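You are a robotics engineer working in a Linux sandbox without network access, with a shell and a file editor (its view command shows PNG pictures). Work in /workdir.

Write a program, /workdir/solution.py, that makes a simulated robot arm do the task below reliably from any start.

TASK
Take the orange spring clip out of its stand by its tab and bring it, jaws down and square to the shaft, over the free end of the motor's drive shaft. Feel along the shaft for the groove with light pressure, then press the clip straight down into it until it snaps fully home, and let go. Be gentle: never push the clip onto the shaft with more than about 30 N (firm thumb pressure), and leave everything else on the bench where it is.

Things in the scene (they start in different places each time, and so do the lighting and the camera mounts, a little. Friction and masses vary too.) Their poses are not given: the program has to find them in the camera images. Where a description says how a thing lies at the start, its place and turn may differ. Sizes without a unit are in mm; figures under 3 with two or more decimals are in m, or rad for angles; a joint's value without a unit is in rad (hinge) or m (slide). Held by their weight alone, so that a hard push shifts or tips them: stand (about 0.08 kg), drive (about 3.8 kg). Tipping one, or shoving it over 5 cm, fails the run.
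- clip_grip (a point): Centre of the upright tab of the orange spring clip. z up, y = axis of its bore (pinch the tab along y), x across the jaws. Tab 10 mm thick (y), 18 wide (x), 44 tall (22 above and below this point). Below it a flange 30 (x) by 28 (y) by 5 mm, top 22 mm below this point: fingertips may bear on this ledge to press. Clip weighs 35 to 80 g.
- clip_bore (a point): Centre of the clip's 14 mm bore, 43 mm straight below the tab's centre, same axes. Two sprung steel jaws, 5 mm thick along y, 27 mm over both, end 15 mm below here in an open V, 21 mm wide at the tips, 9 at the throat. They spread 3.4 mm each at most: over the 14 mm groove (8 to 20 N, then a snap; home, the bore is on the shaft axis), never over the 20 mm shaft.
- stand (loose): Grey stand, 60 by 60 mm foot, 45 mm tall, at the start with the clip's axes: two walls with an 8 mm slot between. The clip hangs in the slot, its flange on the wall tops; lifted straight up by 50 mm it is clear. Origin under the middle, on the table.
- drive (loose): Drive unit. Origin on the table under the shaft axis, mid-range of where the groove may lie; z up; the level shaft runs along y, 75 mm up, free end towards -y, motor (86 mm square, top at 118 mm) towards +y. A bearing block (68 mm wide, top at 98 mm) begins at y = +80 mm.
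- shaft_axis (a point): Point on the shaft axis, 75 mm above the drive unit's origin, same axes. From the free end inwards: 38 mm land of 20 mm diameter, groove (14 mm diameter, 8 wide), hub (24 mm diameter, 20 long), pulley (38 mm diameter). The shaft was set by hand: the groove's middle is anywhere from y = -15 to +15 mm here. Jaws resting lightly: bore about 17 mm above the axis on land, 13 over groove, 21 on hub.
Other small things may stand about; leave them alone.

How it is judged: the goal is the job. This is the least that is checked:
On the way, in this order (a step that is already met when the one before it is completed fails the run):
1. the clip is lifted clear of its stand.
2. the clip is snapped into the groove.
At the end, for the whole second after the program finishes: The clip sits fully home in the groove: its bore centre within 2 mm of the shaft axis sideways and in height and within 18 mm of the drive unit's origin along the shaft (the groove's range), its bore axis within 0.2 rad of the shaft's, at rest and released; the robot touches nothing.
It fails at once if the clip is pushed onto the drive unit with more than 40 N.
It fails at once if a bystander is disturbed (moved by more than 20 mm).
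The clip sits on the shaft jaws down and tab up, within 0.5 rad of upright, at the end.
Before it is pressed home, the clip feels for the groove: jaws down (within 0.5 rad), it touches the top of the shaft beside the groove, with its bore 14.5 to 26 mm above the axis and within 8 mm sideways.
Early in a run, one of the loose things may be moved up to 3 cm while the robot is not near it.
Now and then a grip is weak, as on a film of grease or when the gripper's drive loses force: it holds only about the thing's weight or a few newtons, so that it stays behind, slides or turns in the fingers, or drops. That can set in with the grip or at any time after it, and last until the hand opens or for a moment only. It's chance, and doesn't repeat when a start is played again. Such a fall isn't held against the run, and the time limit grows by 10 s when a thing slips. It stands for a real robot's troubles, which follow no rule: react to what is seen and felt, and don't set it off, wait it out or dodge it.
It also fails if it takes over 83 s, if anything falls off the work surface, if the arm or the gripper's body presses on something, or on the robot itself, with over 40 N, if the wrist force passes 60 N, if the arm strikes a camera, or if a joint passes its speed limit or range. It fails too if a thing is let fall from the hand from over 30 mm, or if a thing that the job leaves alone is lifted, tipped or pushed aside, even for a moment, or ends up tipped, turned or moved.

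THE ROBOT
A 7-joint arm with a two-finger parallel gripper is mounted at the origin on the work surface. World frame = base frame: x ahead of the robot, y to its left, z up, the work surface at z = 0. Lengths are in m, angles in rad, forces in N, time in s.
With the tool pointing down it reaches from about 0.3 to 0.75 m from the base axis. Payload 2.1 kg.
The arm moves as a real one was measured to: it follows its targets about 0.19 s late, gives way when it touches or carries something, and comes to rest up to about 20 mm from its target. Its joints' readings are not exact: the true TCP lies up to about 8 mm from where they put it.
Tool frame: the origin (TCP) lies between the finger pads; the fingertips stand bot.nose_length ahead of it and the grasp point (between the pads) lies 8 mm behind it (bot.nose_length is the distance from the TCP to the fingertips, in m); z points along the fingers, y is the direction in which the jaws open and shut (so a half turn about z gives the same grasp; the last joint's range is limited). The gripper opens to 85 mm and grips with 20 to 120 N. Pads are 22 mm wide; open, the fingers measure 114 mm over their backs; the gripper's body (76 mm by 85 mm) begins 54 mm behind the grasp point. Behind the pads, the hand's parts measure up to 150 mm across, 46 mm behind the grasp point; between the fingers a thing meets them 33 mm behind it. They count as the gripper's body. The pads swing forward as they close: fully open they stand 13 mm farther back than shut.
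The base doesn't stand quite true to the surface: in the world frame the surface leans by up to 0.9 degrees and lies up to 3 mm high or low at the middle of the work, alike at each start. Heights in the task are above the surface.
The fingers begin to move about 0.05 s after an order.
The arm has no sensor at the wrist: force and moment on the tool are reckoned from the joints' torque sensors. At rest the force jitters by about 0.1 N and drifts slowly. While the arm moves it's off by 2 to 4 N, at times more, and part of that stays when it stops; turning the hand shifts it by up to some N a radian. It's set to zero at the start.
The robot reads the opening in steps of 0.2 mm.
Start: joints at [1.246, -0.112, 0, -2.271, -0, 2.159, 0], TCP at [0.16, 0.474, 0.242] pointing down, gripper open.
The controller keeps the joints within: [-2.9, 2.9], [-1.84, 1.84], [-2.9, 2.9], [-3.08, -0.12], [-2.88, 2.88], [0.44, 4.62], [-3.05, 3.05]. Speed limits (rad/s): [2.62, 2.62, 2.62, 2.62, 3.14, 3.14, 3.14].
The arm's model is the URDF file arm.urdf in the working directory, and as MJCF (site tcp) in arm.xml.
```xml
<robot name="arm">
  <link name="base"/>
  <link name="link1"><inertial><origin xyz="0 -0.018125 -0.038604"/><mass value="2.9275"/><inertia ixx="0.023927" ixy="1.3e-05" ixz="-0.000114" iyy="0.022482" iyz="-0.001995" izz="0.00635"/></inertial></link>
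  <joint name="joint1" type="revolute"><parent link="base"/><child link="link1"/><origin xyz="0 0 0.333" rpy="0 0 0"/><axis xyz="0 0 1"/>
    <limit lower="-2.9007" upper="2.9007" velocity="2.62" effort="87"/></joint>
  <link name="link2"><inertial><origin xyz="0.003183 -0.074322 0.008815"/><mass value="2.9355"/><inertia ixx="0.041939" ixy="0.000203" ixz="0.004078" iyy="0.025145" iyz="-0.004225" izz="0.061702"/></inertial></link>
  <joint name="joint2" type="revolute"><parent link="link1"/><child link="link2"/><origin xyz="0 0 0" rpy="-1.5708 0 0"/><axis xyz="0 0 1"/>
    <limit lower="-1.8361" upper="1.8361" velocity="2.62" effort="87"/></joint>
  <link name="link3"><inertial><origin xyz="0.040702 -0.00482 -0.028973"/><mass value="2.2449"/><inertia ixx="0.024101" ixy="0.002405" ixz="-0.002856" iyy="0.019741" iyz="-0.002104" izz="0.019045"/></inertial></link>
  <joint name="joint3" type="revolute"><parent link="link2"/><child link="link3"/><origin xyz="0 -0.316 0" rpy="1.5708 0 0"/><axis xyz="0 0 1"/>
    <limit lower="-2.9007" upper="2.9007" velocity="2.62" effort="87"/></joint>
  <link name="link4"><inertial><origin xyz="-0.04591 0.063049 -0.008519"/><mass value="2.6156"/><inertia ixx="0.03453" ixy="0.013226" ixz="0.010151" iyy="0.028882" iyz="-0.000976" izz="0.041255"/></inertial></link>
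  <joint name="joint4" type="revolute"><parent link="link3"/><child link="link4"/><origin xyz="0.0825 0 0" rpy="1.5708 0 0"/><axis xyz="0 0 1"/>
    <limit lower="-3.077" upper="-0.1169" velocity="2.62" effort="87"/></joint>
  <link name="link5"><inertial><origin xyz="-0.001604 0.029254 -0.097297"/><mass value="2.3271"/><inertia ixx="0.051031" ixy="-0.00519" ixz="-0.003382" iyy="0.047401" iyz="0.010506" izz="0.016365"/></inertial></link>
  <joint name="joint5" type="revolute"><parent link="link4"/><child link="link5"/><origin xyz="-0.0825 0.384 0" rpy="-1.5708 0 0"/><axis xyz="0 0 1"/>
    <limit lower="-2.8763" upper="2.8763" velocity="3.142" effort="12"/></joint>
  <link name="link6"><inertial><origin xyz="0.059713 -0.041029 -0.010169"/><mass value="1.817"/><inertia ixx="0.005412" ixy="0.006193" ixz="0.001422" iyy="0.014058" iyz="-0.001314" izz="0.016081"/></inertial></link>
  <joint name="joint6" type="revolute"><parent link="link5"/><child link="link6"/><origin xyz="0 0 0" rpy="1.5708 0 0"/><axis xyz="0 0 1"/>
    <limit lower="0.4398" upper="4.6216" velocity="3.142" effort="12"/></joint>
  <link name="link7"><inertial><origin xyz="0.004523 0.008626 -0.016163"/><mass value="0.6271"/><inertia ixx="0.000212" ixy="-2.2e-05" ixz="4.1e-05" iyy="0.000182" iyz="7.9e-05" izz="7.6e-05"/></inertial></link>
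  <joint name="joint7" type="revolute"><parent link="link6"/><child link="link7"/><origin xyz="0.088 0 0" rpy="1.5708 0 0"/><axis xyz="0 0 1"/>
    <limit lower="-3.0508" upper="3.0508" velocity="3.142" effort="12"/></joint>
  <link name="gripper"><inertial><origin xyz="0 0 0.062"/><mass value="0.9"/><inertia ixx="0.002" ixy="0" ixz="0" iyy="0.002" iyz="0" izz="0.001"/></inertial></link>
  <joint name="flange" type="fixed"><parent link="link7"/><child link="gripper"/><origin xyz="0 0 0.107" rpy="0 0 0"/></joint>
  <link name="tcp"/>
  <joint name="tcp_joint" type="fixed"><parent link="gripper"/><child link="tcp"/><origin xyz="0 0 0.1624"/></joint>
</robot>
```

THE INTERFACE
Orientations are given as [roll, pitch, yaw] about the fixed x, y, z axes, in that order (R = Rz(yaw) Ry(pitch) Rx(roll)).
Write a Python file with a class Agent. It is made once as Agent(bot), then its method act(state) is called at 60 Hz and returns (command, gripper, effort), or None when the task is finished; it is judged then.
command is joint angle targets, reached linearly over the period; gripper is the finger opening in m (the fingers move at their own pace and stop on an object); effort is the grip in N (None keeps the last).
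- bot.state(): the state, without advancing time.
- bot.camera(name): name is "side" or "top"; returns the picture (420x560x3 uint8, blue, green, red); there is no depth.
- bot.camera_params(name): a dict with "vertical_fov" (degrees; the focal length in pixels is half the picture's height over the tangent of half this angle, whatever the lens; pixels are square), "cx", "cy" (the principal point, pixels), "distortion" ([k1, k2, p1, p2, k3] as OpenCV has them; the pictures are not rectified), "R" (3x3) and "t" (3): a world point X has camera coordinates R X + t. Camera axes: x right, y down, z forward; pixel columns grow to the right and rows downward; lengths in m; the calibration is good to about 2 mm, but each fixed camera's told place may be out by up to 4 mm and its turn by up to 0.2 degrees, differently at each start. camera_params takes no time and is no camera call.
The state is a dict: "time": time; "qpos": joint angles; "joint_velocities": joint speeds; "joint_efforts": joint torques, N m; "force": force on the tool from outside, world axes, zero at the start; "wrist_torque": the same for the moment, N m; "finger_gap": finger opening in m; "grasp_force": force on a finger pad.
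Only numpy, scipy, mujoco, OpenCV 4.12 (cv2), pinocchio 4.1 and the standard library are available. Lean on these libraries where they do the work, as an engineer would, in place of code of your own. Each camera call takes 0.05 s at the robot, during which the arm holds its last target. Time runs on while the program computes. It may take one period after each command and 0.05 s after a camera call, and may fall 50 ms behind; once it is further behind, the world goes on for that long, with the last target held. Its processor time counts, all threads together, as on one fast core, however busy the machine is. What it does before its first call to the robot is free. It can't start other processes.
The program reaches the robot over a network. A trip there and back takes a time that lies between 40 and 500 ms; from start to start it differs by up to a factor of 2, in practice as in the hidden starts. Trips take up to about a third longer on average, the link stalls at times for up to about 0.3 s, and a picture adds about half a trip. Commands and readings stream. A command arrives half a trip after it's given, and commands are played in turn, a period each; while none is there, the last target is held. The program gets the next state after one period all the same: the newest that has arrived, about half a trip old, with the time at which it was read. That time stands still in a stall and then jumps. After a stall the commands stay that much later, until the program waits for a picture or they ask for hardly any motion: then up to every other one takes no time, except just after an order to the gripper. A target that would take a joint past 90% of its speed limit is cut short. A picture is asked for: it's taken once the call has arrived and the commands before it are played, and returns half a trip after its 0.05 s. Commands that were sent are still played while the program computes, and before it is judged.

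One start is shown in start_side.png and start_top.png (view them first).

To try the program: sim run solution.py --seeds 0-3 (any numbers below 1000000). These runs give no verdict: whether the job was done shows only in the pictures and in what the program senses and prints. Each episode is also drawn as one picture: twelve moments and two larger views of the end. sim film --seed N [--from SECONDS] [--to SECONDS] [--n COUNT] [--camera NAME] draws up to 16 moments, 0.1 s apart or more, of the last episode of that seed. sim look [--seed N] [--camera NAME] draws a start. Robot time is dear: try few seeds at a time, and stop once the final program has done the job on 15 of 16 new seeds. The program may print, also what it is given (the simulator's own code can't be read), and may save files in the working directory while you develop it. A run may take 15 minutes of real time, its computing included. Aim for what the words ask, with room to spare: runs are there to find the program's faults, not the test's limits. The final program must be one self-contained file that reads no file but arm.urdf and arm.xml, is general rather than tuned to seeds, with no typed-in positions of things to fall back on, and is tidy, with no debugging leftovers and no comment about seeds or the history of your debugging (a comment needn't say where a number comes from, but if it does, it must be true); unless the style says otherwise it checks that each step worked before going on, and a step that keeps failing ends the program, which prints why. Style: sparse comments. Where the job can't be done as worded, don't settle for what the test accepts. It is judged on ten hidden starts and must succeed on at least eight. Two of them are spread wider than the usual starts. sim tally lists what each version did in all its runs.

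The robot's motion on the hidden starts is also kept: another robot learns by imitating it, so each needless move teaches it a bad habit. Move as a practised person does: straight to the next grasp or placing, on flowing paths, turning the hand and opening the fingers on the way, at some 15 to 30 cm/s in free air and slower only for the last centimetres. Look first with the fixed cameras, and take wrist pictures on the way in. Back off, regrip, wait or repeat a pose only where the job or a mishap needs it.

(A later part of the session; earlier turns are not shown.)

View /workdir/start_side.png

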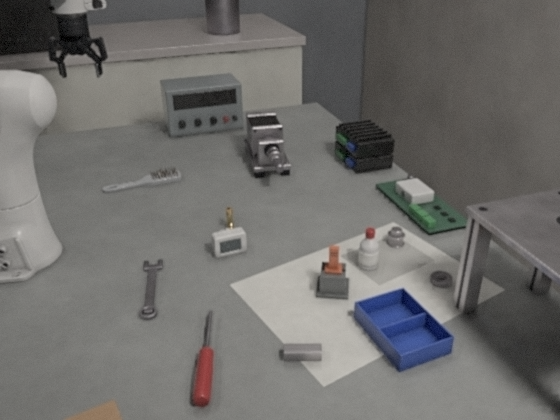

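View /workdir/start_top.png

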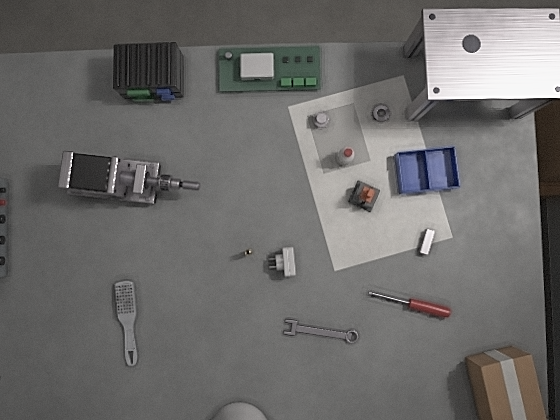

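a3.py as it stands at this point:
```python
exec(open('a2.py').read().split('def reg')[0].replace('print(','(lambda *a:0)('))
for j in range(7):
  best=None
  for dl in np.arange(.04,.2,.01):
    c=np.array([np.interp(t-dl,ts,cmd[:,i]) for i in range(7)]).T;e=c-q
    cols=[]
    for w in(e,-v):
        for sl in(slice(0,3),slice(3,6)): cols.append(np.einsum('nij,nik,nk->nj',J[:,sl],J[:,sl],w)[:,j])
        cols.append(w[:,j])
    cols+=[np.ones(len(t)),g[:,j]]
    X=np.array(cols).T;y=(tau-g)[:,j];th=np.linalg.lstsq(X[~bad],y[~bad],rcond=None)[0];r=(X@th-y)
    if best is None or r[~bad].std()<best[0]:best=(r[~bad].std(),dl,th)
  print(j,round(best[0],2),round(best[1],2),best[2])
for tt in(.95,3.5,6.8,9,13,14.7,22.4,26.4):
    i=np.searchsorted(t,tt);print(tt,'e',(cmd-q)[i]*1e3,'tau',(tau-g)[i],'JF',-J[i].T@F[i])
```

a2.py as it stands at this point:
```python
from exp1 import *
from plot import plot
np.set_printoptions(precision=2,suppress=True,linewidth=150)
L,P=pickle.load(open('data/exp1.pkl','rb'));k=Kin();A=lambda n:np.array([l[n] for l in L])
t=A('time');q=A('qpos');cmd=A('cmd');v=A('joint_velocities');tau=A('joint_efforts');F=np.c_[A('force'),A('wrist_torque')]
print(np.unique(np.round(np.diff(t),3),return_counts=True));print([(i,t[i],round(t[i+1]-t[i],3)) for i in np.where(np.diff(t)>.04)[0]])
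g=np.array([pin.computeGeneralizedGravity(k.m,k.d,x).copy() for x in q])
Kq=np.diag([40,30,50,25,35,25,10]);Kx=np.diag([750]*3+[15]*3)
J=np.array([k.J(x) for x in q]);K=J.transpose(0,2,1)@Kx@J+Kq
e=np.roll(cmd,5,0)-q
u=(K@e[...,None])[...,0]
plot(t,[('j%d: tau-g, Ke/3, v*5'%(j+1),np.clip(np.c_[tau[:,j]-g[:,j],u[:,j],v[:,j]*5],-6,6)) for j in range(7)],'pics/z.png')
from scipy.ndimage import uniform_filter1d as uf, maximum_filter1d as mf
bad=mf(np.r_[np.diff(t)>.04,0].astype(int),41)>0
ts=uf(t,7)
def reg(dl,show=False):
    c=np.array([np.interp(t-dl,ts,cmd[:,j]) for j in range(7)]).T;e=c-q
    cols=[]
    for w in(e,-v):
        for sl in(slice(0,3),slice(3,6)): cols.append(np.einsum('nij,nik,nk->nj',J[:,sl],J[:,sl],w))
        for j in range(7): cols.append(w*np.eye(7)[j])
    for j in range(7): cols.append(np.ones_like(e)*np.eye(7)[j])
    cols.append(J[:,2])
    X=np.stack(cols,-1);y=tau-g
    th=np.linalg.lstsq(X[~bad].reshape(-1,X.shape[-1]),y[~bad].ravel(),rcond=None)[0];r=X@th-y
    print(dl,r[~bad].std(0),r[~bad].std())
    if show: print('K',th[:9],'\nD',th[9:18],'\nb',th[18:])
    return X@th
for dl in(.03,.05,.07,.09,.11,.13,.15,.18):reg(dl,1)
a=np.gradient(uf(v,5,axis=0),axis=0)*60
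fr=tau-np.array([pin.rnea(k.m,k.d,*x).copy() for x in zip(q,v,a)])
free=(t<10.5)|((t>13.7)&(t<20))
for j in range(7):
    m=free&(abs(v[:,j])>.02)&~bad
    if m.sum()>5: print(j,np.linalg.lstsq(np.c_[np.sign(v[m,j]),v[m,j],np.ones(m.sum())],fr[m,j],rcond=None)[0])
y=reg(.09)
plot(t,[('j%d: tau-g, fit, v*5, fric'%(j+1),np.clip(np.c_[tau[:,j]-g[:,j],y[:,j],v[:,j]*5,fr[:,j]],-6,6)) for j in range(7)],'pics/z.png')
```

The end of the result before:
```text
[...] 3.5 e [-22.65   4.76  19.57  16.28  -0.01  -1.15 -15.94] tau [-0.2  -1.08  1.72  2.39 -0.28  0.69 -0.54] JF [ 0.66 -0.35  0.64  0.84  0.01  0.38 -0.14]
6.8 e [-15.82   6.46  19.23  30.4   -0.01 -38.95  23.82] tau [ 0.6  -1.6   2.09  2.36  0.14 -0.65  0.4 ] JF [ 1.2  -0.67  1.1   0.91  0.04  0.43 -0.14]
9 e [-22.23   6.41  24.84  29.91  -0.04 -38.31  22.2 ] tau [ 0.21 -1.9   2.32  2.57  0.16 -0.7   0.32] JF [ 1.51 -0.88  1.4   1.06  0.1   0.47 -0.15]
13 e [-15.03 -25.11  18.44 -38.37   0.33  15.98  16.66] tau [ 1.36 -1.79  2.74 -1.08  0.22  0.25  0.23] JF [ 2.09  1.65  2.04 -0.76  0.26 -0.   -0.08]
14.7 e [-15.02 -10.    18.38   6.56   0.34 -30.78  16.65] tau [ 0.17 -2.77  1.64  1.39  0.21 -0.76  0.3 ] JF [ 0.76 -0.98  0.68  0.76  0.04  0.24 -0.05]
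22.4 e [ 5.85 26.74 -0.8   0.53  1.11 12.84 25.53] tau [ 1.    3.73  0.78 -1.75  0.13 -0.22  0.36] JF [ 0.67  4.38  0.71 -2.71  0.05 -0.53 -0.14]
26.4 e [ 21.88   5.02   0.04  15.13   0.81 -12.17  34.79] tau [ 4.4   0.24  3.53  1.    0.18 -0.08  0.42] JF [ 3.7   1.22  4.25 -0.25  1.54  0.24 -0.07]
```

```bash
cd /workdir; cat > a4.py <<'E'
exec(open('a2.py').read().split('def reg')[0].replace('print(','(lambda *a:0)('))
K=J.transpose(0,2,1)@np.diag([400]*3+[15]*3)@J+Kq
Dm=J.transpose(0,2,1)@np.diag([37]*3+[2]*3)@J+np.diag([4,6,5,5,3,2,1])
a=np.gradient(uf(v,5,axis=0),axis=0)*60
dyn=np.array([pin.rnea(k.m,k.d,*x).copy() for x in zip(q,v,a)])-g
JF=np.einsum('nij,ni->nj',J,F)
for dl in np.arange(.08,.18,.01):
    c=np.array([np.interp(t-dl,ts,cmd[:,i]) for i in range(7)]).T;e=c-q
    u=(K@e[...,None]-Dm@v[...,None])[...,0];print(round(dl,2),(u-tau+g)[~bad].std(0),(u-tau+g+JF*0)[~bad].mean(0),(u-tau+g-JF)[~bad].std(0),(u-tau+g+JF)[~bad].std(0))
dl=.13;c=np.array([np.interp(t-dl,ts,cmd[:,i]) for i in range(7)]).T;e=c-q;u=(K@e[...,None]-Dm@v[...,None])[...,0]
plot(t,[('j%d: tau-g-dyn, u-dyn, v*20, JF'%(j+1),np.clip(np.c_[(tau-g-dyn)[:,j],(u-dyn)[:,j],np.clip(v[:,j]*20,-1,1),-JF[:,j]],-4,4)) for j in range(7)],'pics/z.png')
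E
python a4.py
```

View /workdir/pics/z.png

```text
0.08 [2.33 1.1  1.42 1.62 0.64 0.82 0.16] [-1.23  0.35 -0.86 -0.36  0.12  0.05  0.26] [2.88 1.99 2.03 2.19 0.88 1.03 0.17] [2.09 2.05 1.42 1.82 0.55 0.82 0.18]
0.09 [1.91 1.04 1.12 1.45 0.56 0.76 0.14] [-1.15  0.34 -0.81 -0.37  0.13  0.04  0.24] [2.47 1.94 1.75 2.05 0.82 0.98 0.14] [1.75 2.03 1.25 1.7  0.49 0.77 0.16]
0.1 [1.51 0.98 0.84 1.28 0.49 0.71 0.11] [-1.06  0.33 -0.76 -0.37  0.14  0.03  0.23] [2.06 1.88 1.48 1.91 0.76 0.94 0.12] [1.44 2.03 1.15 1.59 0.43 0.73 0.14]
0.11 [1.11 0.95 0.57 1.13 0.42 0.66 0.09] [-0.98  0.32 -0.7  -0.37  0.15  0.02  0.21] [1.67 1.84 1.23 1.79 0.7  0.89 0.09] [1.21 2.04 1.12 1.49 0.38 0.69 0.13]
0.12 [0.73 0.93 0.38 0.99 0.36 0.61 0.08] [-0.89  0.31 -0.65 -0.37  0.16  0.01  0.19] [1.3  1.8  1.02 1.68 0.65 0.85 0.06] [1.09 2.05 1.17 1.42 0.34 0.65 0.12]
0.13 [0.43 0.92 0.39 0.86 0.31 0.56 0.07] [-0.8   0.31 -0.59 -0.38  0.16  0.    0.17] [0.96 1.78 0.86 1.58 0.6  0.81 0.05] [1.12 2.07 1.29 1.37 0.31 0.61 0.12]
0.14 [0.43 0.94 0.58 0.77 0.26 0.51 0.08] [-0.71  0.3  -0.53 -0.38  0.17 -0.    0.15] [0.72 1.76 0.8  1.51 0.57 0.77 0.05] [1.3  2.1  1.47 1.34 0.3  0.58 0.13]
0.15 [0.74 0.98 0.85 0.72 0.23 0.47 0.09] [-0.63  0.28 -0.48 -0.38  0.18 -0.01  0.14] [0.68 1.75 0.85 1.46 0.54 0.73 0.06] [1.56 2.14 1.68 1.34 0.31 0.55 0.14]
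0.16 [1.12 1.04 1.13 0.72 0.23 0.43 0.11] [-0.54  0.27 -0.42 -0.38  0.19 -0.02  0.12] [0.87 1.75 1.   1.43 0.52 0.7  0.08] [1.88 2.19 1.92 1.37 0.34 0.53 0.16]
0.17 [1.51 1.1  1.43 0.77 0.25 0.39 0.14] [-0.45  0.26 -0.36 -0.38  0.2  -0.03  0.1 ] [1.19 1.77 1.21 1.43 0.51 0.67 0.11] [2.23 2.25 2.17 1.43 0.38 0.51 0.18]
```

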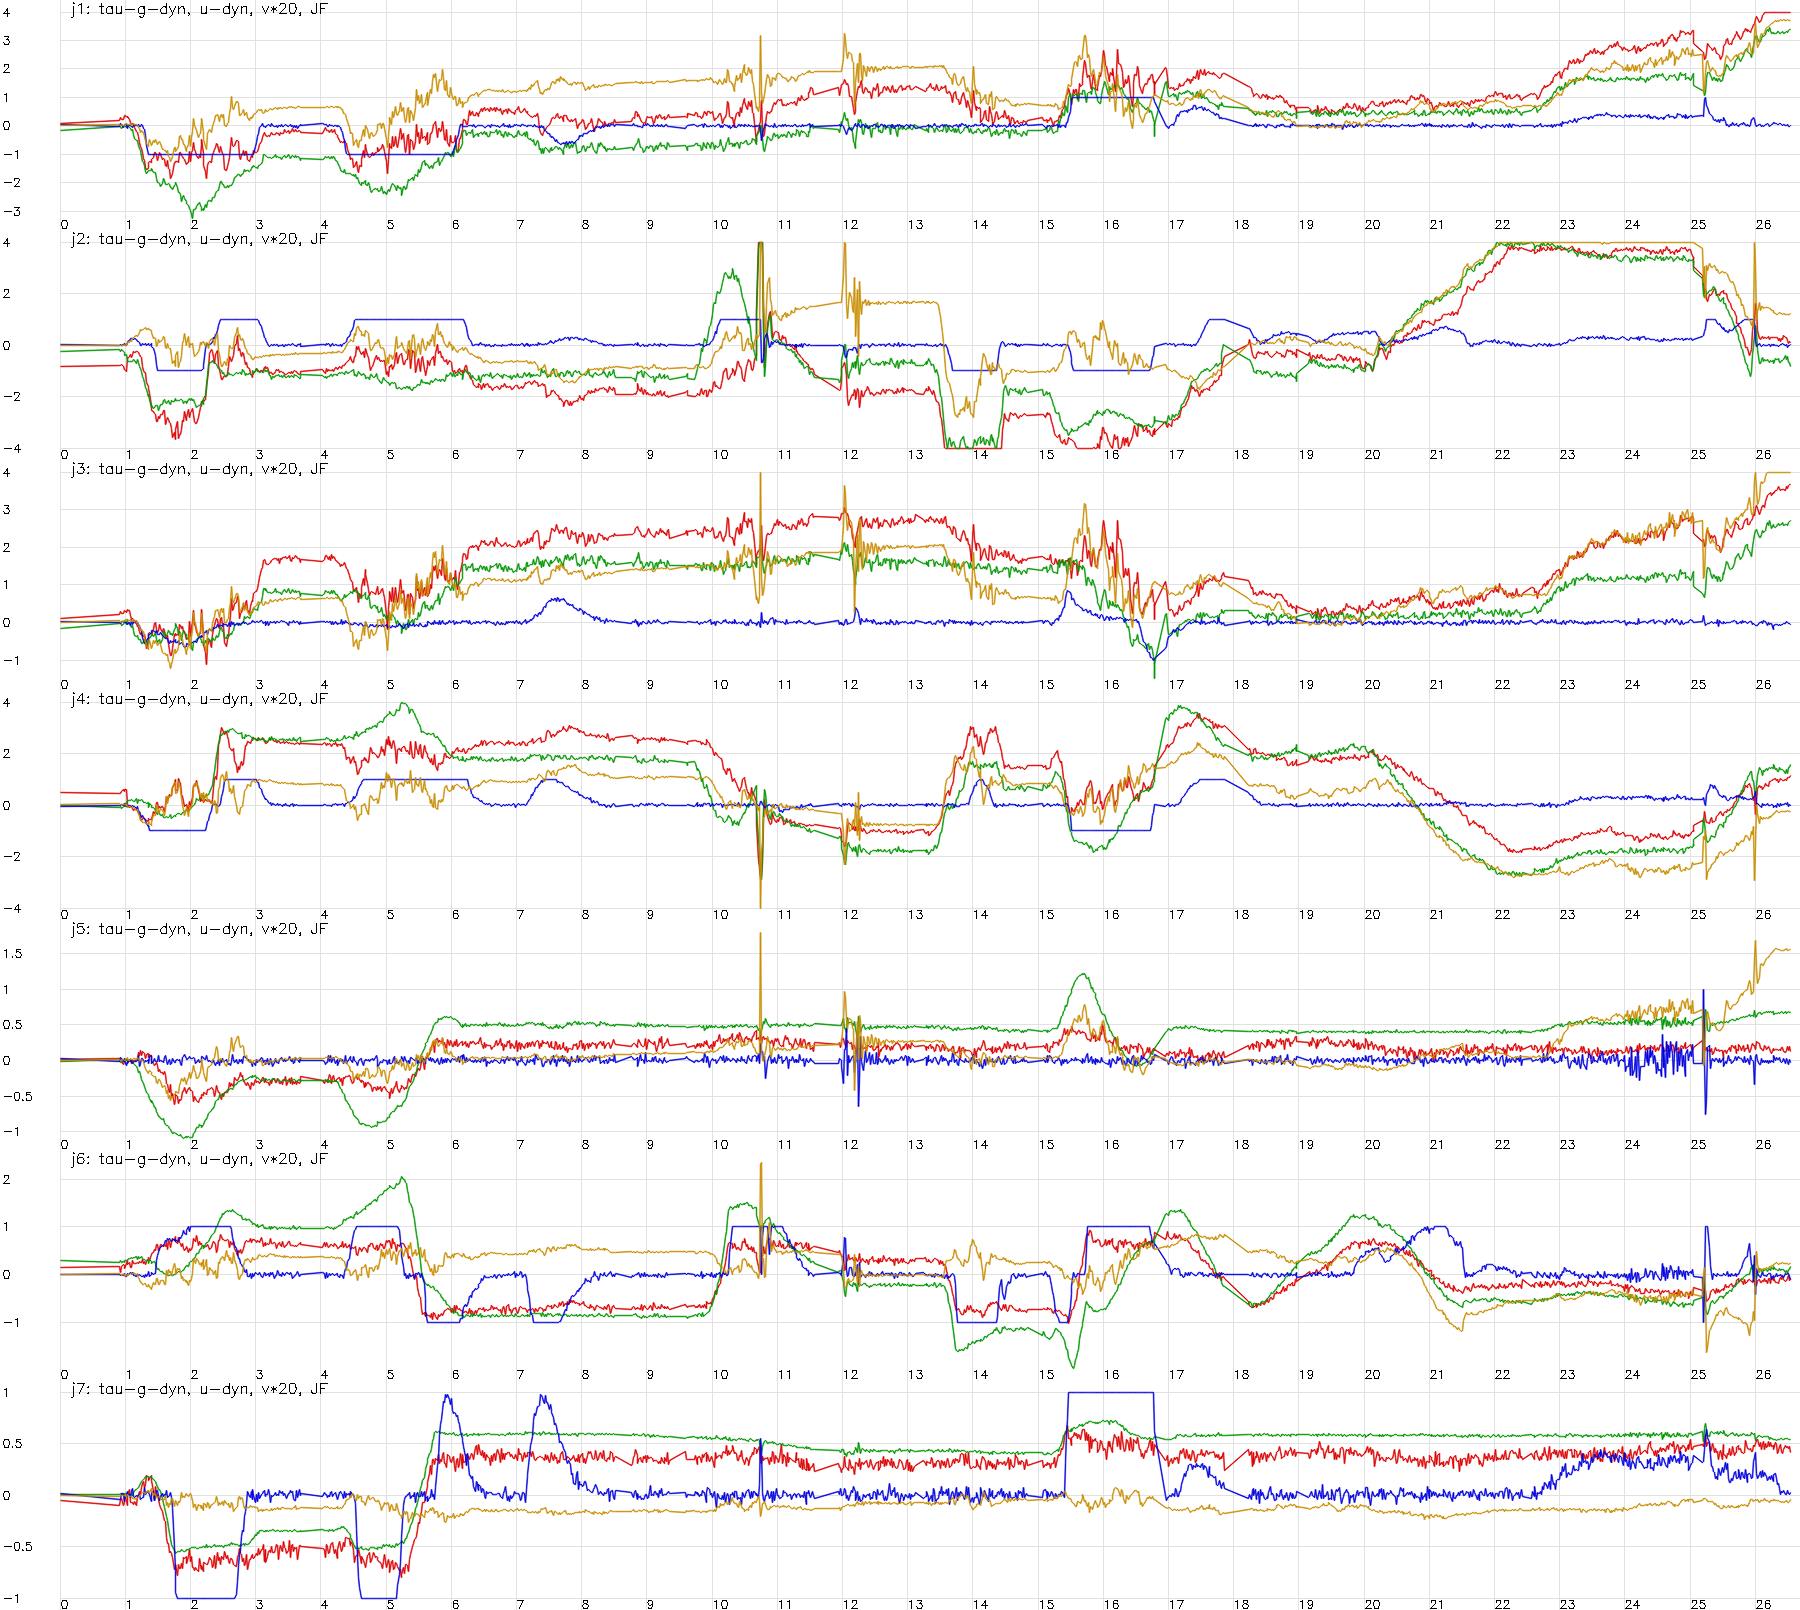

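```bash
cd /workdir; cat > a5.py <<'E'
exec(open('a2.py').read().split('def reg')[0].replace('print(','(lambda *a:0)('))
JF=np.einsum('nij,ni->nj',J,F);y=tau-g+JF
ok=~bad&((t<10.5)|((t>13.7)&(t<20)))
a=np.gradient(uf(v,5,axis=0),axis=0)*60
dyn=np.array([pin.rnea(k.m,k.d,*x).copy() for x in zip(q,v,a)])-g
for j in range(7):
  best=None
  for dl in np.arange(.04,.2,.01):
    c=np.array([np.interp(t-dl,ts,cmd[:,i]) for i in range(7)]).T;e=c-q
    cols=[]
    for w in(e,-v):
        for sl in(slice(0,3),slice(3,6)): cols.append(np.einsum('nij,nik,nk->nj',J[:,sl],J[:,sl],w)[:,j])
        cols.append(w[:,j])
    cols+=[np.ones(len(t))]
    X=np.array(cols).T;th=np.linalg.lstsq(X[ok],y[ok,j],rcond=None)[0];r=(X@th-y[:,j])
    if best is None or r[ok].std()<best[0]:best=(r[ok].std(),dl,th)
  print(j,round(best[0],2),round(best[1],2),best[2])
plot(t,[('j%d: fric, v*20'%(j+1),np.clip(np.c_[(y-dyn)[:,j],np.clip(v[:,j]*20,-1,1)],-4,4)) for j in range(7)],'pics/z.png',H=170)
E
python a5.py
```

View /workdir/pics/z.png

```text
0 0.15 0.14 [207.25  19.1   54.87  14.65   2.08   7.03   0.21]
1 0.4 0.11 [ 53.94 -11.51  55.83   2.05   0.83   9.86  -1.03]
2 0.16 0.06 [116.72  13.43  36.49  16.58   1.82  12.84   0.2 ]
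3 0.26 0.13 [150.69  -6.95  15.14  13.61   3.02   3.54   0.44]
4 0.08 0.09 [-73.66  13.93 170.29  -8.16   2.7   -3.99  -0.13]
5 0.16 0.18 [35.81 20.84 19.   -4.49  4.23  0.7  -0.1 ]
6 0.04 0.13 [-0.   13.41 11.2   0.    1.89  1.24 -0.04]
```

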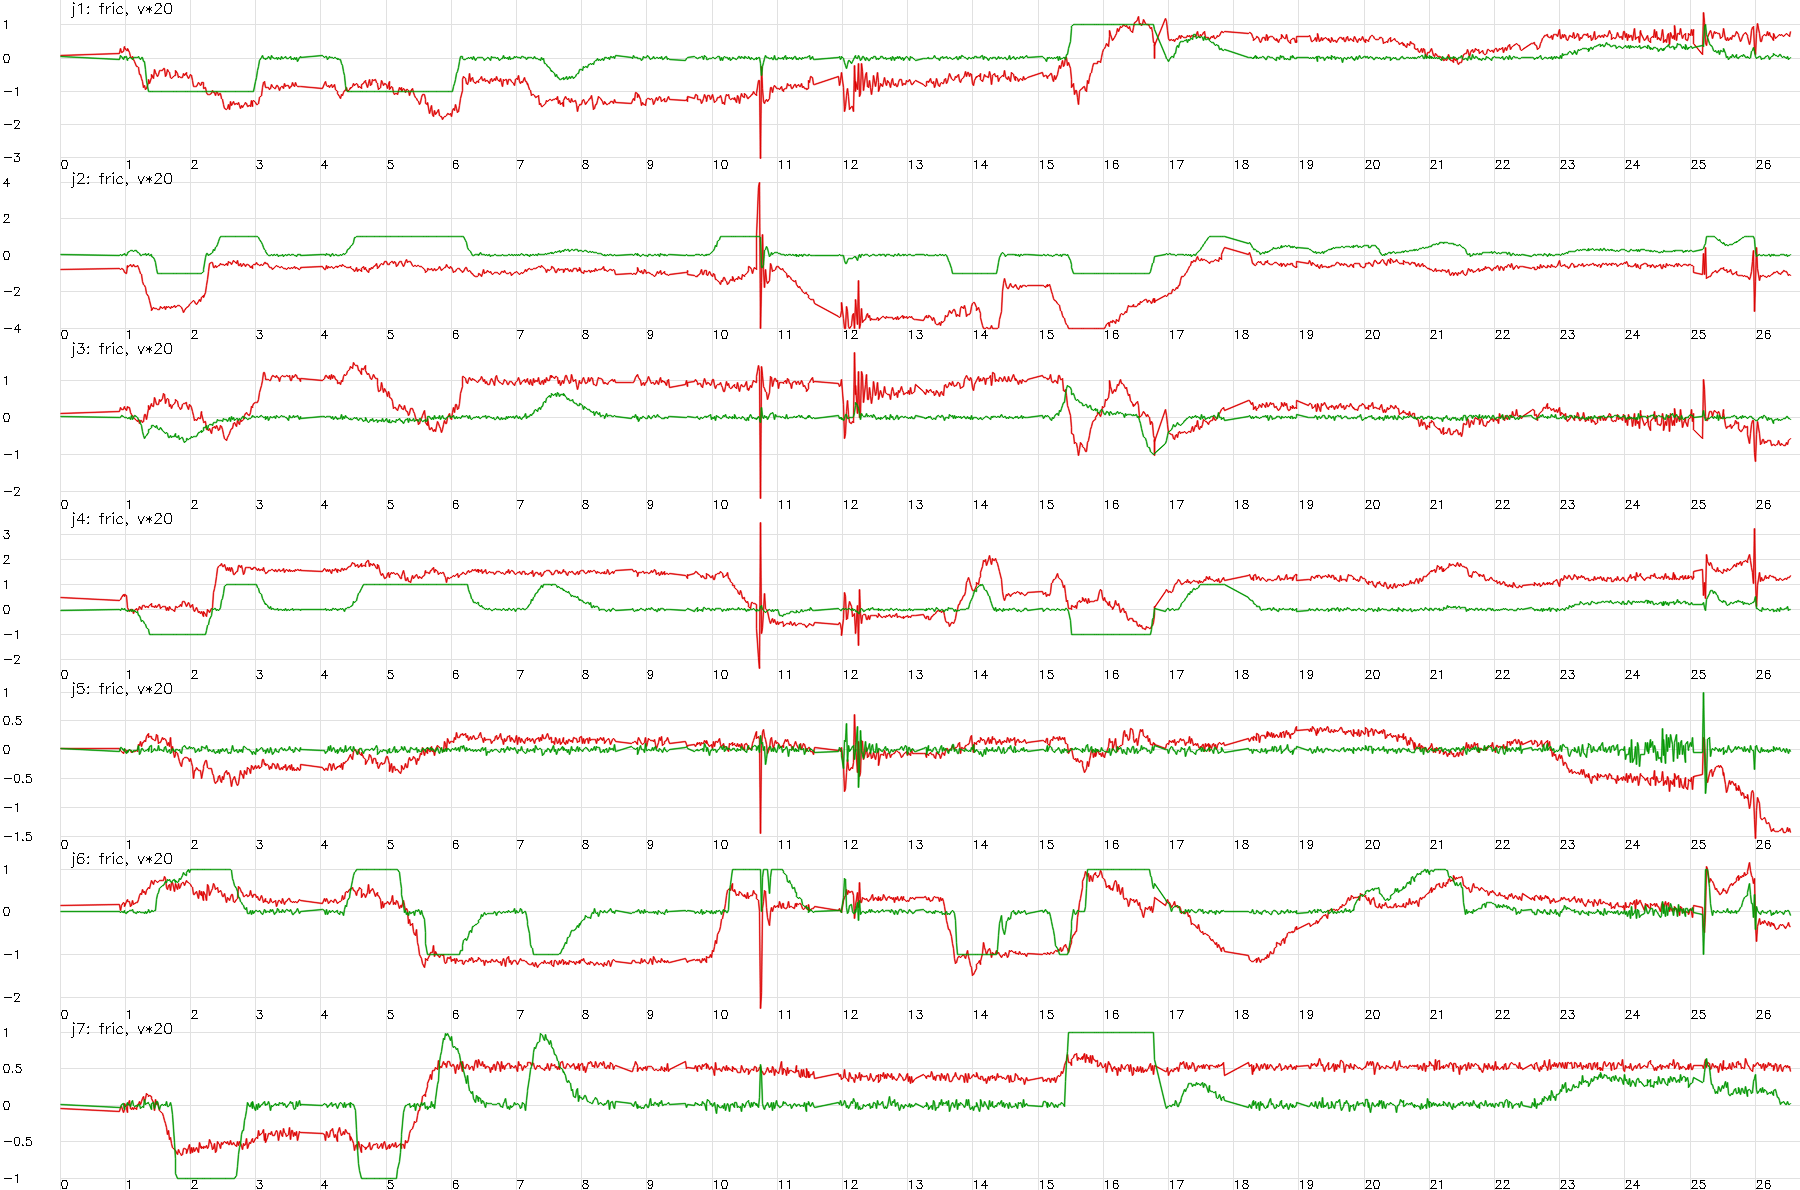

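```bash
cd /workdir; sed -i "2s/^/k.f=k.m.getFrameId('gripper');J=np.array([k.J(x) for x in q])\n/" a5.py; python a5.py
```

View /workdir/pics/z.png

```text
0 0.14 0.14 [235.89  10.33  45.05  17.79   1.     6.11   0.08]
1 0.39 0.11 [ 75.12 -10.77  48.34   5.65   0.3    8.9   -1.2 ]
2 0.13 0.14 [254.68   6.88  53.3   20.43   0.79  10.17   0.01]
3 0.24 0.12 [159.16   5.06  24.3   16.51   5.     4.79   0.56]
4 0.04 0.11 [72.35 16.32 39.82  2.93  2.54 -2.41 -0.  ]
5 0.09 0.14 [334.99  22.41  19.33  20.54   4.13   0.82  -0.07]
6 0.04 0.13 [ 0.   13.41 11.2  -0.    1.89  1.24 -0.04]
```

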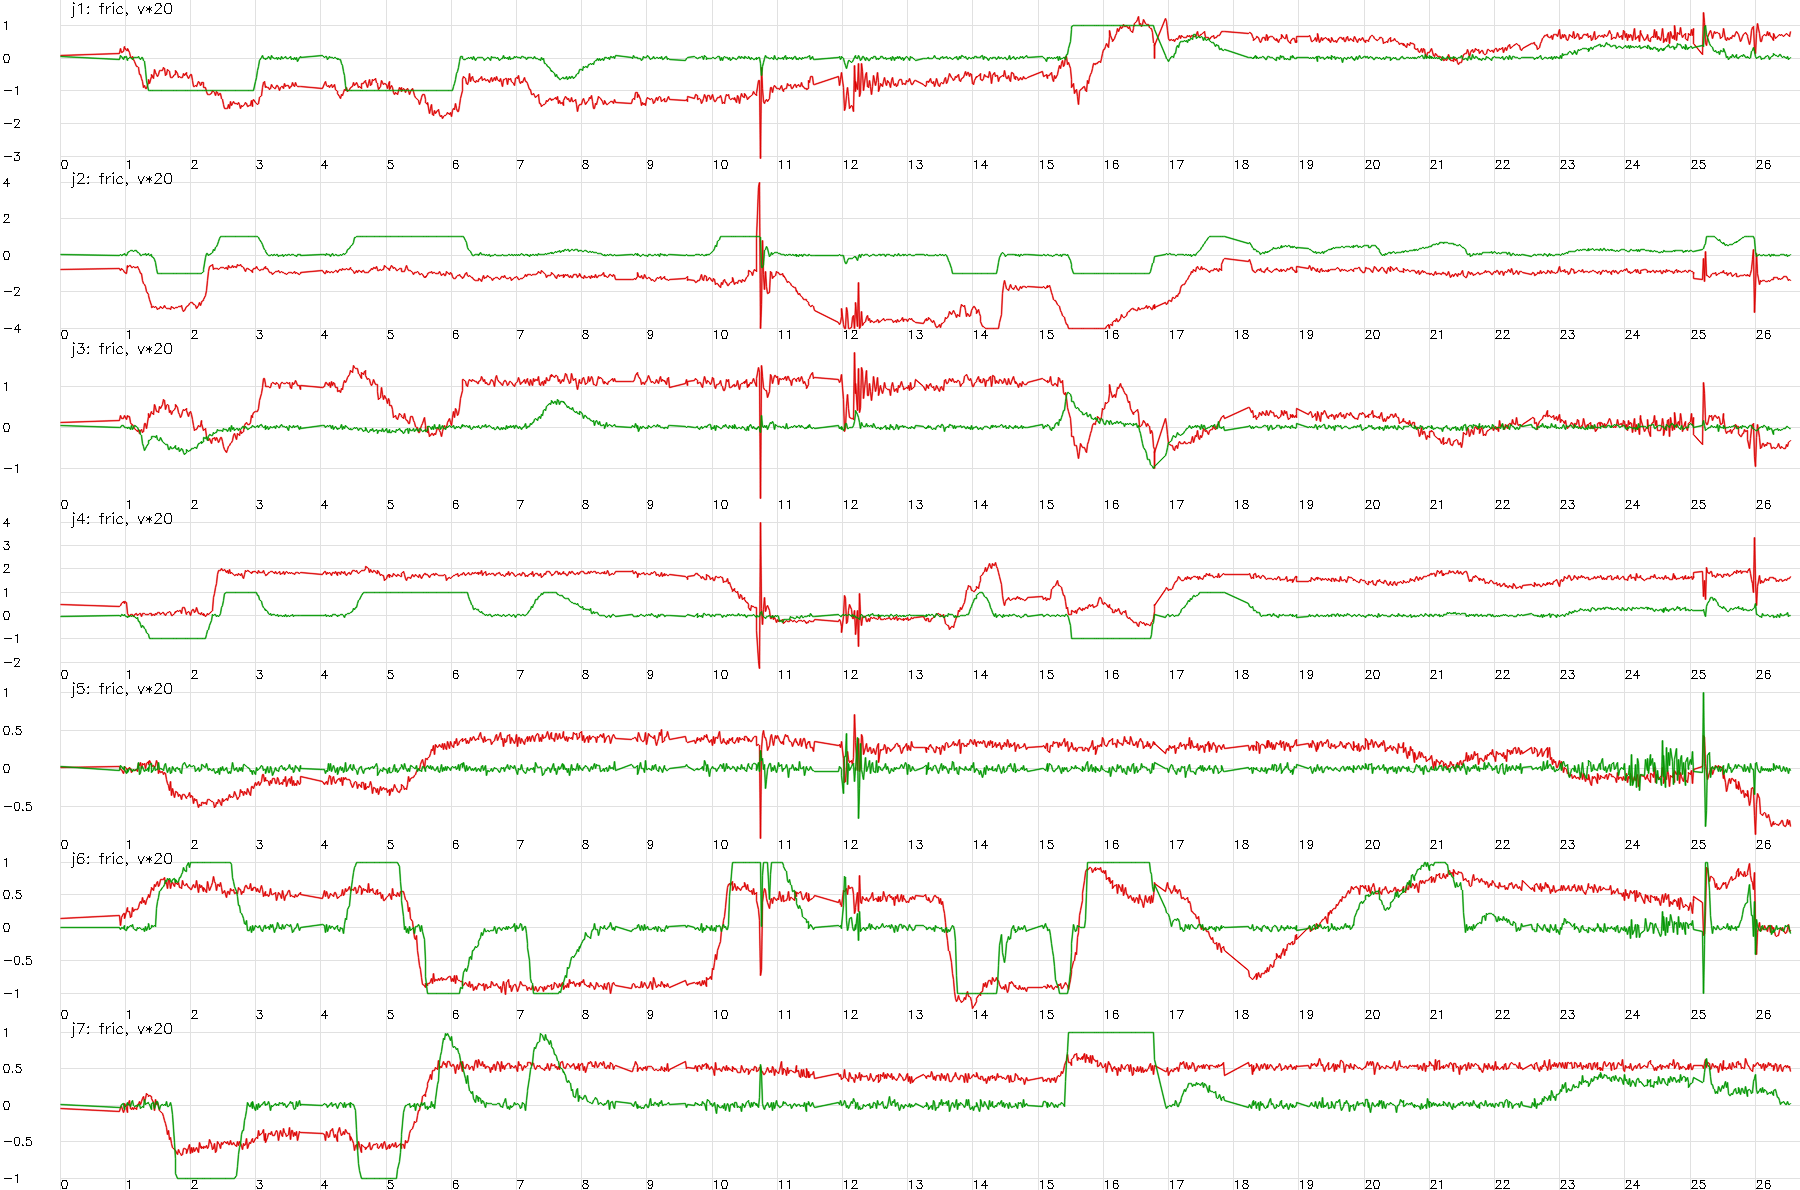

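```bash
cd /workdir; cat > mysim.py <<'E'
import mujoco,numpy as np
class Sim:
    def __init__(s,q,P,dt=1/240):
        s.m=mujoco.MjModel.from_xml_path('arm.xml');s.m.opt.timestep=dt;s.m.opt.integrator=3;s.d=mujoco.MjData(s.m);s.P=P
        s.m.dof_frictionloss[:]=P['fr'];s.m.dof_solimp[:,:2]=.999;s.m.dof_solref[:]=[2.2*dt,1];s.m.dof_damping[:]=P['Dq'];s.m.body_gravcomp[:]=0;s.m.opt.gravity[:]=0
        s.d.qpos[:]=q;s.b=s.m.body('gripper').id;s.J=np.zeros((6,7));s.ext=np.zeros(7)
    def step(s,c):
        m,d,P,J=s.m,s.d,s.P,s.J;mujoco.mj_step1(m,d);mujoco.mj_jacBody(m,d,J[:3],J[3:],s.b);e=c-d.qpos
        d.qfrc_applied[:]=J.T@(P['Kx']*(J@e)-P['Dx']*(J@d.qvel))+P['Kq']*e-P['m']*J[2]-P['b']+d.qfrc_bias+s.ext
        mujoco.mj_step2(m,d)
P0=dict(fr=np.array([1,1.2,1.1,.9,.8,.7,.53]),Dq=np.array([4.,6,5,5,3,2,1]),Kq=np.array([40.,30,50,25,35,25,10]),Kx=np.array([400.]*3+[15]*3),Dx=np.array([37.]*3+[2]*3),m=3.,b=np.zeros(7))
E
cat > a6.py <<'E'
exec(open('a2.py').read().split('def reg')[0].replace('print(','(lambda *a:0)('))
from mysim import *
def mk(x):
    P=dict(P0);P['fr']=abs(x[:7]);P['m']=x[7];P['Kx']=np.repeat([400*x[8],15*x[9]],3);P['Dx']=np.repeat([37*x[10],2*x[11]],3);P['Kq']=P0['Kq']*x[12];P['Dq']=P0['Dq']*x[13];P['b']=np.r_[0,x[15],0,x[16],0,x[17],0];return P
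segs=[(1,10.5,0),(14.7,20,.5)]
def sim(x):
    out=[];idx=[]
    for a,b,dm in segs:
        i=np.where((t>a)&(t<b))[0];P=mk(x);P['m']+=dm;S=Sim(q[i[0]],P);T=np.arange(t[i[0]],b,1/240)
        C=np.array([np.interp(T-x[14]*.1,ts,cmd[:,j]) for j in range(7)]).T;Q=[]
        for c in C:Q.append(S.d.qpos.copy());S.step(c)
        Q=np.array(Q);out.append(np.array([np.interp(t[i],T,Q[:,j]) for j in range(7)]).T);idx.append(i)
    return np.vstack(out),np.concatenate(idx)
def res(x):
    Q,i=sim(x);e=Q-q[i];w=np.where(bad[i],.15,1)/(1+3*np.linalg.norm(v[i],axis=1))
    return np.r_[(np.c_[e*1e3*.3,np.einsum('nij,nj->ni',J[i,:3],e)*1e3]*w[:,None]).ravel(),(x-x0)*3]
x0=np.r_[P0['fr'],3,1,1,1,1,1,1,1.3,0,0,0];print(res(x0).std())
r=least_squares(res,x0,diff_step=None,jac=lambda x:np.array([(res(x+d)-res(x-d))/.04 for d in np.eye(len(x))*.02]).T,max_nfev=10,loss='soft_l1');print(r.x,res(r.x).std());pickle.dump(mk(r.x),open('data/Pfit.pkl','wb'))
Q,i=sim(r.x);plot(t[i],[('q err mrad',np.clip((Q-q[i])*1e3,-20,20)),('p err',np.clip(np.einsum('nij,nj->ni',J[i,:3],Q-q[i])*1e3,-10,10))],'pics/z.png')
E
time python a6.py
```

View /workdir/pics/z.png

```text
1.3724956960219603
[ 1.49  1.54  0.85  1.05  0.8   0.84  0.76  2.97  1.36  1.48  0.87  1.31  1.09  1.21  1.6  -0.95  0.   -0.34] 0.6975726249846389

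real	0m27.889s
user	0m29.317s
sys	0m0.801s
```

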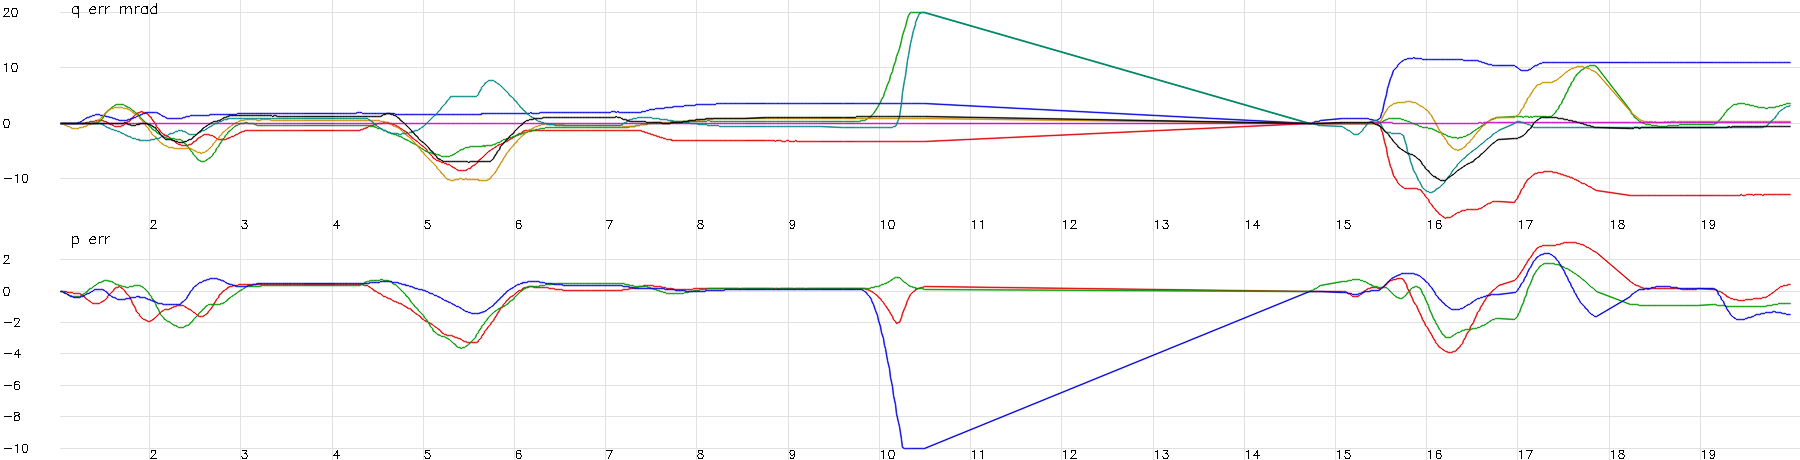

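```bash
cd /workdir; cat > a7.py <<'E'
exec(open('a2.py').read().split('def reg')[0].replace('print(','(lambda *a:0)('))
p=np.array([k.fk(x)[0] for x in q]);pc=np.array([k.fk(x)[0] for x in cmd]);R=rot_z(-.2413);o=np.array([.5167,.1266,0])
for i in list(np.where((t>10.55)&(t<10.85))[0])+list(np.where((t>19)&(t<25))[0][::14])+list(np.where(t>25)[0][::2]):
    print('%.2f'%t[i],((p[i]-o)@R*1e3).round(1),((pc[i]-o)@R*1e3).round(1),(F[i,:3]@R).round(1),(F[i,3:]@R).round(2))
E
python a7.py
```

```text
10.56 [ 210.6 -294.7   83.3] [ 217.1 -293.1   61.6] [-1.8 -2.6  0.8] [ 0.05 -0.14 -0.15]
10.57 [ 210.7 -294.7   82.3] [ 217.2 -293.1   61.3] [-1.6 -2.7  0.4] [ 0.09 -0.12 -0.13]
10.59 [ 210.9 -294.7   79.1] [ 217.3 -293.1   61.1] [-1.2 -2.5  0.3] [ 0.08 -0.1  -0.1 ]
10.61 [ 211.  -294.7   77.1] [ 217.3 -293.1   60.9] [-1.3 -2.6  0. ] [ 0.1  -0.11 -0.12]
10.62 [ 211.2 -294.7   75.1] [ 217.4 -293.1   60.8] [-0.9 -2.1  0.2] [ 0.06 -0.1  -0.08]
10.64 [ 211.3 -294.7   73.2] [ 217.5 -293.1   60.8] [-0.8 -1.9 -0. ] [ 0.08 -0.09 -0.09]
10.65 [ 211.4 -294.7   72.3] [ 217.6 -293.1   60.7] [-0.7 -1.5  0.3] [ 0.02 -0.09 -0.07]
10.68 [ 211.6 -294.7   69.6] [ 217.6 -293.1   60.7] [-0.8 -0.7  0.7] [-0.05 -0.08 -0.07]
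10.68 [ 211.7 -294.7   68.7] [ 217.7 -293.1   60.8] [-0.7 -0.9  0.4] [-0.01 -0.08 -0.06]
10.71 [ 211.9 -294.8   66.3] [ 217.7 -293.2   60.9] [-0.1 -0.7  0.4] [-0.   -0.07 -0.02]
10.72 [ 212.1 -294.8   64.8] [ 217.8 -293.2   61. ] [-0.7 -0.9  0.8] [-0.   -0.04 -0.05]
10.74 [ 212.4 -294.8   63.7] [ 217.8 -293.2   61.2] [-9.1 -3.8 30.5] [-1.53  2.56 -0.17]
10.76 [ 212.5 -295.1   63.7] [ 217.9 -293.2   61.4] [-7.4 -0.9 16.4] [ 0.05  1.73 -0.16]
10.78 [ 212.7 -295.2   64.2] [ 217.9 -293.2   61.6] [-1.9 -0.9  6.2] [ 0.13  0.31 -0.09]
10.78 [ 212.9 -295.3   64.4] [ 217.9 -293.1   61.7] [-1.7 -1.1  3.3] [ 0.2   0.16 -0.08]
10.81 [ 213.5 -295.4   64.7] [ 217.9 -293.1   61.9] [-0.6 -1.5  1.4] [ 0.13 -0.09 -0.06]
10.82 [ 213.7 -295.4   64.8] [ 217.9 -293.1   62. ] [-0.7 -1.8  0.8] [ 0.1  -0.12 -0.1 ]
10.84 [ 214.1 -295.4   64.5] [ 217.9 -293.1   62.2] [-2.3 -2.   3.5] [ 0.05  0.26 -0.12]
19.15 [  3.2 -20.4 143.1] [  6.5 -16.  144.9] [-1.6 -0.5  0.6] [-0.01 -0.09 -0.14]
19.38 [  2.8 -20.6 142. ] [  6.5 -16.  142.1] [-1.3 -0.4  0.5] [-0.   -0.09 -0.08]
19.62 [  2.2 -20.9 140. ] [  6.6 -16.  139.2] [-2.  -0.5  0.7] [-0.02 -0.12 -0.15]
19.84 [  1.3 -21.3 137.4] [  6.6 -16.  136.4] [-1.5 -0.8  0.5] [ 0.01 -0.1  -0.11]
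20.07 [  1.3 -21.3 134.8] [  6.6 -16.  133.5] [-1.7 -0.9 -0.2] [ 0.06 -0.12 -0.13]
20.32 [  2.  -21.  133.2] [  6.7 -16.  130.7] [-2.3 -1.2  0.9] [ 0.07 -0.13 -0.17]
20.55 [  2.8 -20.6 132.8] [  6.7 -16.  127.8] [-2.2 -1.6  1.7] [ 0.08 -0.15 -0.16]
20.77 [  4.2 -20.  132.1] [  6.7 -16.  124.9] [-1.9 -1.8  2.5] [ 0.07 -0.33 -0.19]
21.01 [  6.  -19.1 130.8] [  6.8 -16.  122.1] [-1.1 -1.5  2.6] [ 0.08 -0.65 -0.2 ]
21.25 [  7.7 -18.3 128.2] [  6.8 -16.  119.2] [-0.5 -1.3  2.5] [ 0.06 -0.95 -0.23]
21.48 [  9.2 -17.8 125.8] [  6.8 -16.  116.4] [ 0.4 -1.3  3.1] [ 0.08 -1.01 -0.19]
21.72 [  9.4 -17.8 125.2] [  6.8 -16.  113.5] [-0.6 -1.2  5.3] [ 0.08 -0.66 -0.18]
21.95 [  9.6 -17.7 124.7] [  6.9 -16.  111.1] [-0.7 -1.7  6.5] [ 0.06 -0.51 -0.16]
22.18 [  9.8 -17.6 124.1] [  6.9 -16.  111.1] [-1.2 -1.7  8.1] [ 0.02 -0.36 -0.15]
22.42 [  9.9 -17.6 123.9] [  6.9 -16.  111.1] [-1.3 -1.7  8.5] [ 0.04 -0.28 -0.14]
22.77 [  9.9 -17.6 123.9] [  6.8 -13.6 111.1] [-1.3 -1.8  8.5] [ 0.02 -0.28 -0.15]
23.01 [  9.8 -17.5 123.9] [  6.8 -11.3 111.1] [-1.1 -2.5  8.5] [-0.22 -0.35 -0.15]
23.23 [  9.6 -16.7 123.5] [  6.7  -8.9 111.1] [-0.6 -3.3  8.4] [-0.38 -0.49 -0.15]
23.48 [  9.7 -14.8 122.9] [  6.7  -6.5 111.1] [-0.7 -4.1  8.1] [-0.38 -0.5  -0.14]
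23.71 [  9.7 -12.3 122.6] [  6.7  -4.2 111. ] [-0.8 -4.1  7.8] [-0.35 -0.52 -0.17]
23.94 [  9.7  -9.8 122.3] [  6.6  -1.8 111. ] [-0.7 -4.4  8.3] [-0.38 -0.49 -0.15]
24.18 [  9.7  -7.6 122.1] [  6.6   0.5 111. ] [-0.2 -3.9  8.4] [-0.33 -0.51 -0.13]
24.40 [  9.8  -5.2 121.9] [  6.5   2.9 111. ] [ 0.  -4.6  8. ] [-0.36 -0.51 -0.1 ]
24.64 [  9.8  -3.1 121.8] [  6.5   5.3 111. ] [ 0.1 -4.8  8.3] [-0.4  -0.47 -0.09]
24.88 [  9.8  -0.6 121.8] [  6.4   7.6 111. ] [ 0.2 -5.1  8.5] [-0.39 -0.46 -0.06]
25.02 [  9.7   0.8 121.6] [  6.4   9.1 111. ] [ 0.1 -4.9  8. ] [-0.23 -0.4  -0.05]
25.06 [  9.7   1.1 121.6] [  6.4   9.5 111. ] [ 0.1 -4.9  7.8] [-0.24 -0.41 -0.08]
25.06 [  9.7   1.1 121.6] [  6.4   9.8 111. ] [ 0.1 -4.9  7.8] [-0.24 -0.41 -0.08]
25.06 [  9.7   1.1 121.6] [  6.4  10.1 111. ] [ 0.1 -4.9  7.8] [-0.24 -0.41 -0.08]
25.06 [  9.7   1.1 121.6] [  6.4  10.5 111. ] [ 0.1 -4.9  7.8] [-0.24 -0.41 -0.08]
25.19 [  9.6   2.5 121.3] [  6.4  10.8 111. ] [ 0.5 -4.8  7.1] [-0.28 -0.44 -0.06]
25.23 [  9.2   3.  121. ] [  6.4  11.1 111. ] [-1.2 -3.2  6.8] [ 0.2   0.23 -0.03]
25.26 [  9.    3.8 120.5] [  6.4  11.5 111. ] [ 2.6 -3.1  3.4] [ 0.12 -1.15 -0.05]
25.29 [  9.2   4.5 119.9] [  6.4  11.8 111. ] [ 1.5 -3.2  4.4] [ 0.01 -0.88 -0.07]
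25.32 [  9.3   4.9 119.3] [  6.4  12.2 111. ] [ 1.3 -3.3  4.3] [ 0.07 -0.83 -0.07]
25.36 [  9.4   5.2 118.8] [  6.4  12.5 111. ] [ 1.1 -3.3  4.5] [ 0.04 -0.79 -0.08]
25.39 [  9.5   5.5 118.3] [  6.4  12.8 111. ] [ 0.9 -3.3  4.6] [ 0.02 -0.74 -0.09]
25.42 [  9.5   5.7 118. ] [  6.3  13.2 111. ] [ 0.7 -3.1  4.6] [ 0.02 -0.72 -0.11]
25.46 [  9.6   6.  117.5] [  6.3  13.5 111. ] [ 0.4 -3.2  4.3] [ 0.01 -0.75 -0.13]
25.49 [  9.5   6.1 117.1] [  6.3  13.8 111. ] [ 0.4 -3.3  4.4] [-0.02 -0.78 -0.13]
25.52 [  9.5   6.3 116.9] [  6.3  14.2 111. ] [ 0.7 -3.3  4.3] [-0.03 -0.8  -0.11]
25.56 [  9.5   6.5 116.4] [  6.3  14.5 111. ] [ 1.  -4.3  4.6] [-0.43 -0.86 -0.13]
25.59 [  9.4   6.5 116.1] [  6.3  14.8 111. ] [ 1.2 -4.1  4. ] [-0.26 -0.89 -0.11]
25.62 [  9.4   6.5 115.7] [  6.3  15.2 111. ] [ 1.2 -3.8  3.5] [-0.24 -0.94 -0.13]
25.65 [  9.4   6.5 115.4] [  6.3  15.5 111. ] [ 1.4 -3.9  3.4] [-0.27 -0.96 -0.11]
25.69 [  9.4   6.6 114.9] [  6.3  15.9 111. ] [ 1.6 -4.1  2.8] [-0.26 -0.99 -0.12]
25.72 [  9.4   6.6 114.6] [  6.3  16.2 111. ] [ 1.6 -4.1  2.3] [-0.26 -1.04 -0.13]
25.75 [  9.3   6.6 114.1] [  6.3  16.5 111. ] [ 1.8 -4.   2.1] [-0.34 -1.06 -0.13]
25.79 [  9.3   6.7 113.5] [  6.3  16.9 111. ] [ 2.1 -4.   1.4] [-0.38 -1.12 -0.1 ]
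25.82 [  9.3   6.7 112.8] [  6.3  17.2 111. ] [ 2.4 -3.9  1.1] [-0.41 -1.16 -0.11]
25.86 [  9.2   6.7 112.1] [  6.3  17.5 111. ] [ 2.6 -4.   0.2] [-0.4  -1.21 -0.1 ]
25.88 [  9.2   6.8 111.6] [  6.3  17.9 111. ] [ 2.8 -4.   0.1] [-0.44 -1.24 -0.11]
25.93 [  9.2   6.8 110.5] [  6.3  18.2 111. ] [ 3.3 -3.9 -0.3] [-0.45 -1.17 -0.05]
25.96 [  9.    6.9 109.6] [  6.2  18.6 111. ] [ 2.7 -3.7 -0. ] [-0.37 -1.07 -0.04]
25.99 [  8.8   7.  108.8] [  6.2  18.9 111. ] [ 2.4 -5.4  6.8] [-1.02 -1.04 -0.06]
26.02 [  9.    7.1 108.8] [  6.2  19.2 111. ] [ 1.  -5.8  3. ] [-1.22 -0.36 -0.05]
26.06 [  9.    7.1 108.8] [  6.2  19.4 111. ] [ 1.2 -5.2  3.6] [-0.98 -0.52 -0.08]
26.09 [  9.    7.1 108.8] [  6.2  19.4 111. ] [ 1.4 -5.9  3.4] [-1.16 -0.6  -0.06]
26.12 [  9.    7.1 108.8] [  6.2  19.4 111. ] [ 1.4 -5.9  3.3] [-1.11 -0.56 -0.06]
26.16 [  9.    7.2 108.8] [  6.2  19.4 111. ] [ 1.5 -6.1  3.4] [-1.18 -0.62 -0.06]
26.19 [  9.    7.2 108.8] [  6.2  19.4 111. ] [ 1.5 -6.3  3.4] [-1.21 -0.62 -0.06]
26.23 [  9.    7.2 108.8] [  6.2  19.4 111. ] [ 1.5 -6.4  3.4] [-1.25 -0.63 -0.07]
26.25 [  9.    7.2 108.8] [  6.2  19.4 111. ] [ 1.5 -6.5  3.3] [-1.28 -0.64 -0.06]
26.28 [  9.    7.2 108.8] [  6.2  19.4 111. ] [ 1.6 -6.6  3.1] [-1.29 -0.65 -0.05]
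26.32 [  9.    7.2 108.8] [  6.2  19.4 111. ] [ 1.5 -6.7  3.1] [-1.34 -0.65 -0.06]
26.36 [  9.    7.2 108.8] [  6.2  19.4 111. ] [ 1.6 -6.7  3.1] [-1.33 -0.67 -0.06]
26.39 [  9.    7.2 108.8] [  6.2  19.4 111. ] [ 1.6 -6.8  3.1] [-1.3  -0.65 -0.07]
26.43 [  9.    7.2 108.8] [  6.2  19.4 111. ] [ 1.5 -6.7  3. ] [-1.32 -0.66 -0.07]
26.46 [  9.    7.2 108.8] [  6.2  19.4 111. ] [ 1.6 -6.8  3. ] [-1.31 -0.66 -0.07]
26.49 [  9.    7.2 108.8] [  6.2  19.4 111. ] [ 1.5 -6.8  3. ] [-1.3  -0.68 -0.08]
26.52 [  9.    7.2 108.8] [  6.2  19.4 111. ] [ 1.6 -6.8  3. ] [-1.31 -0.67 -0.06]
```

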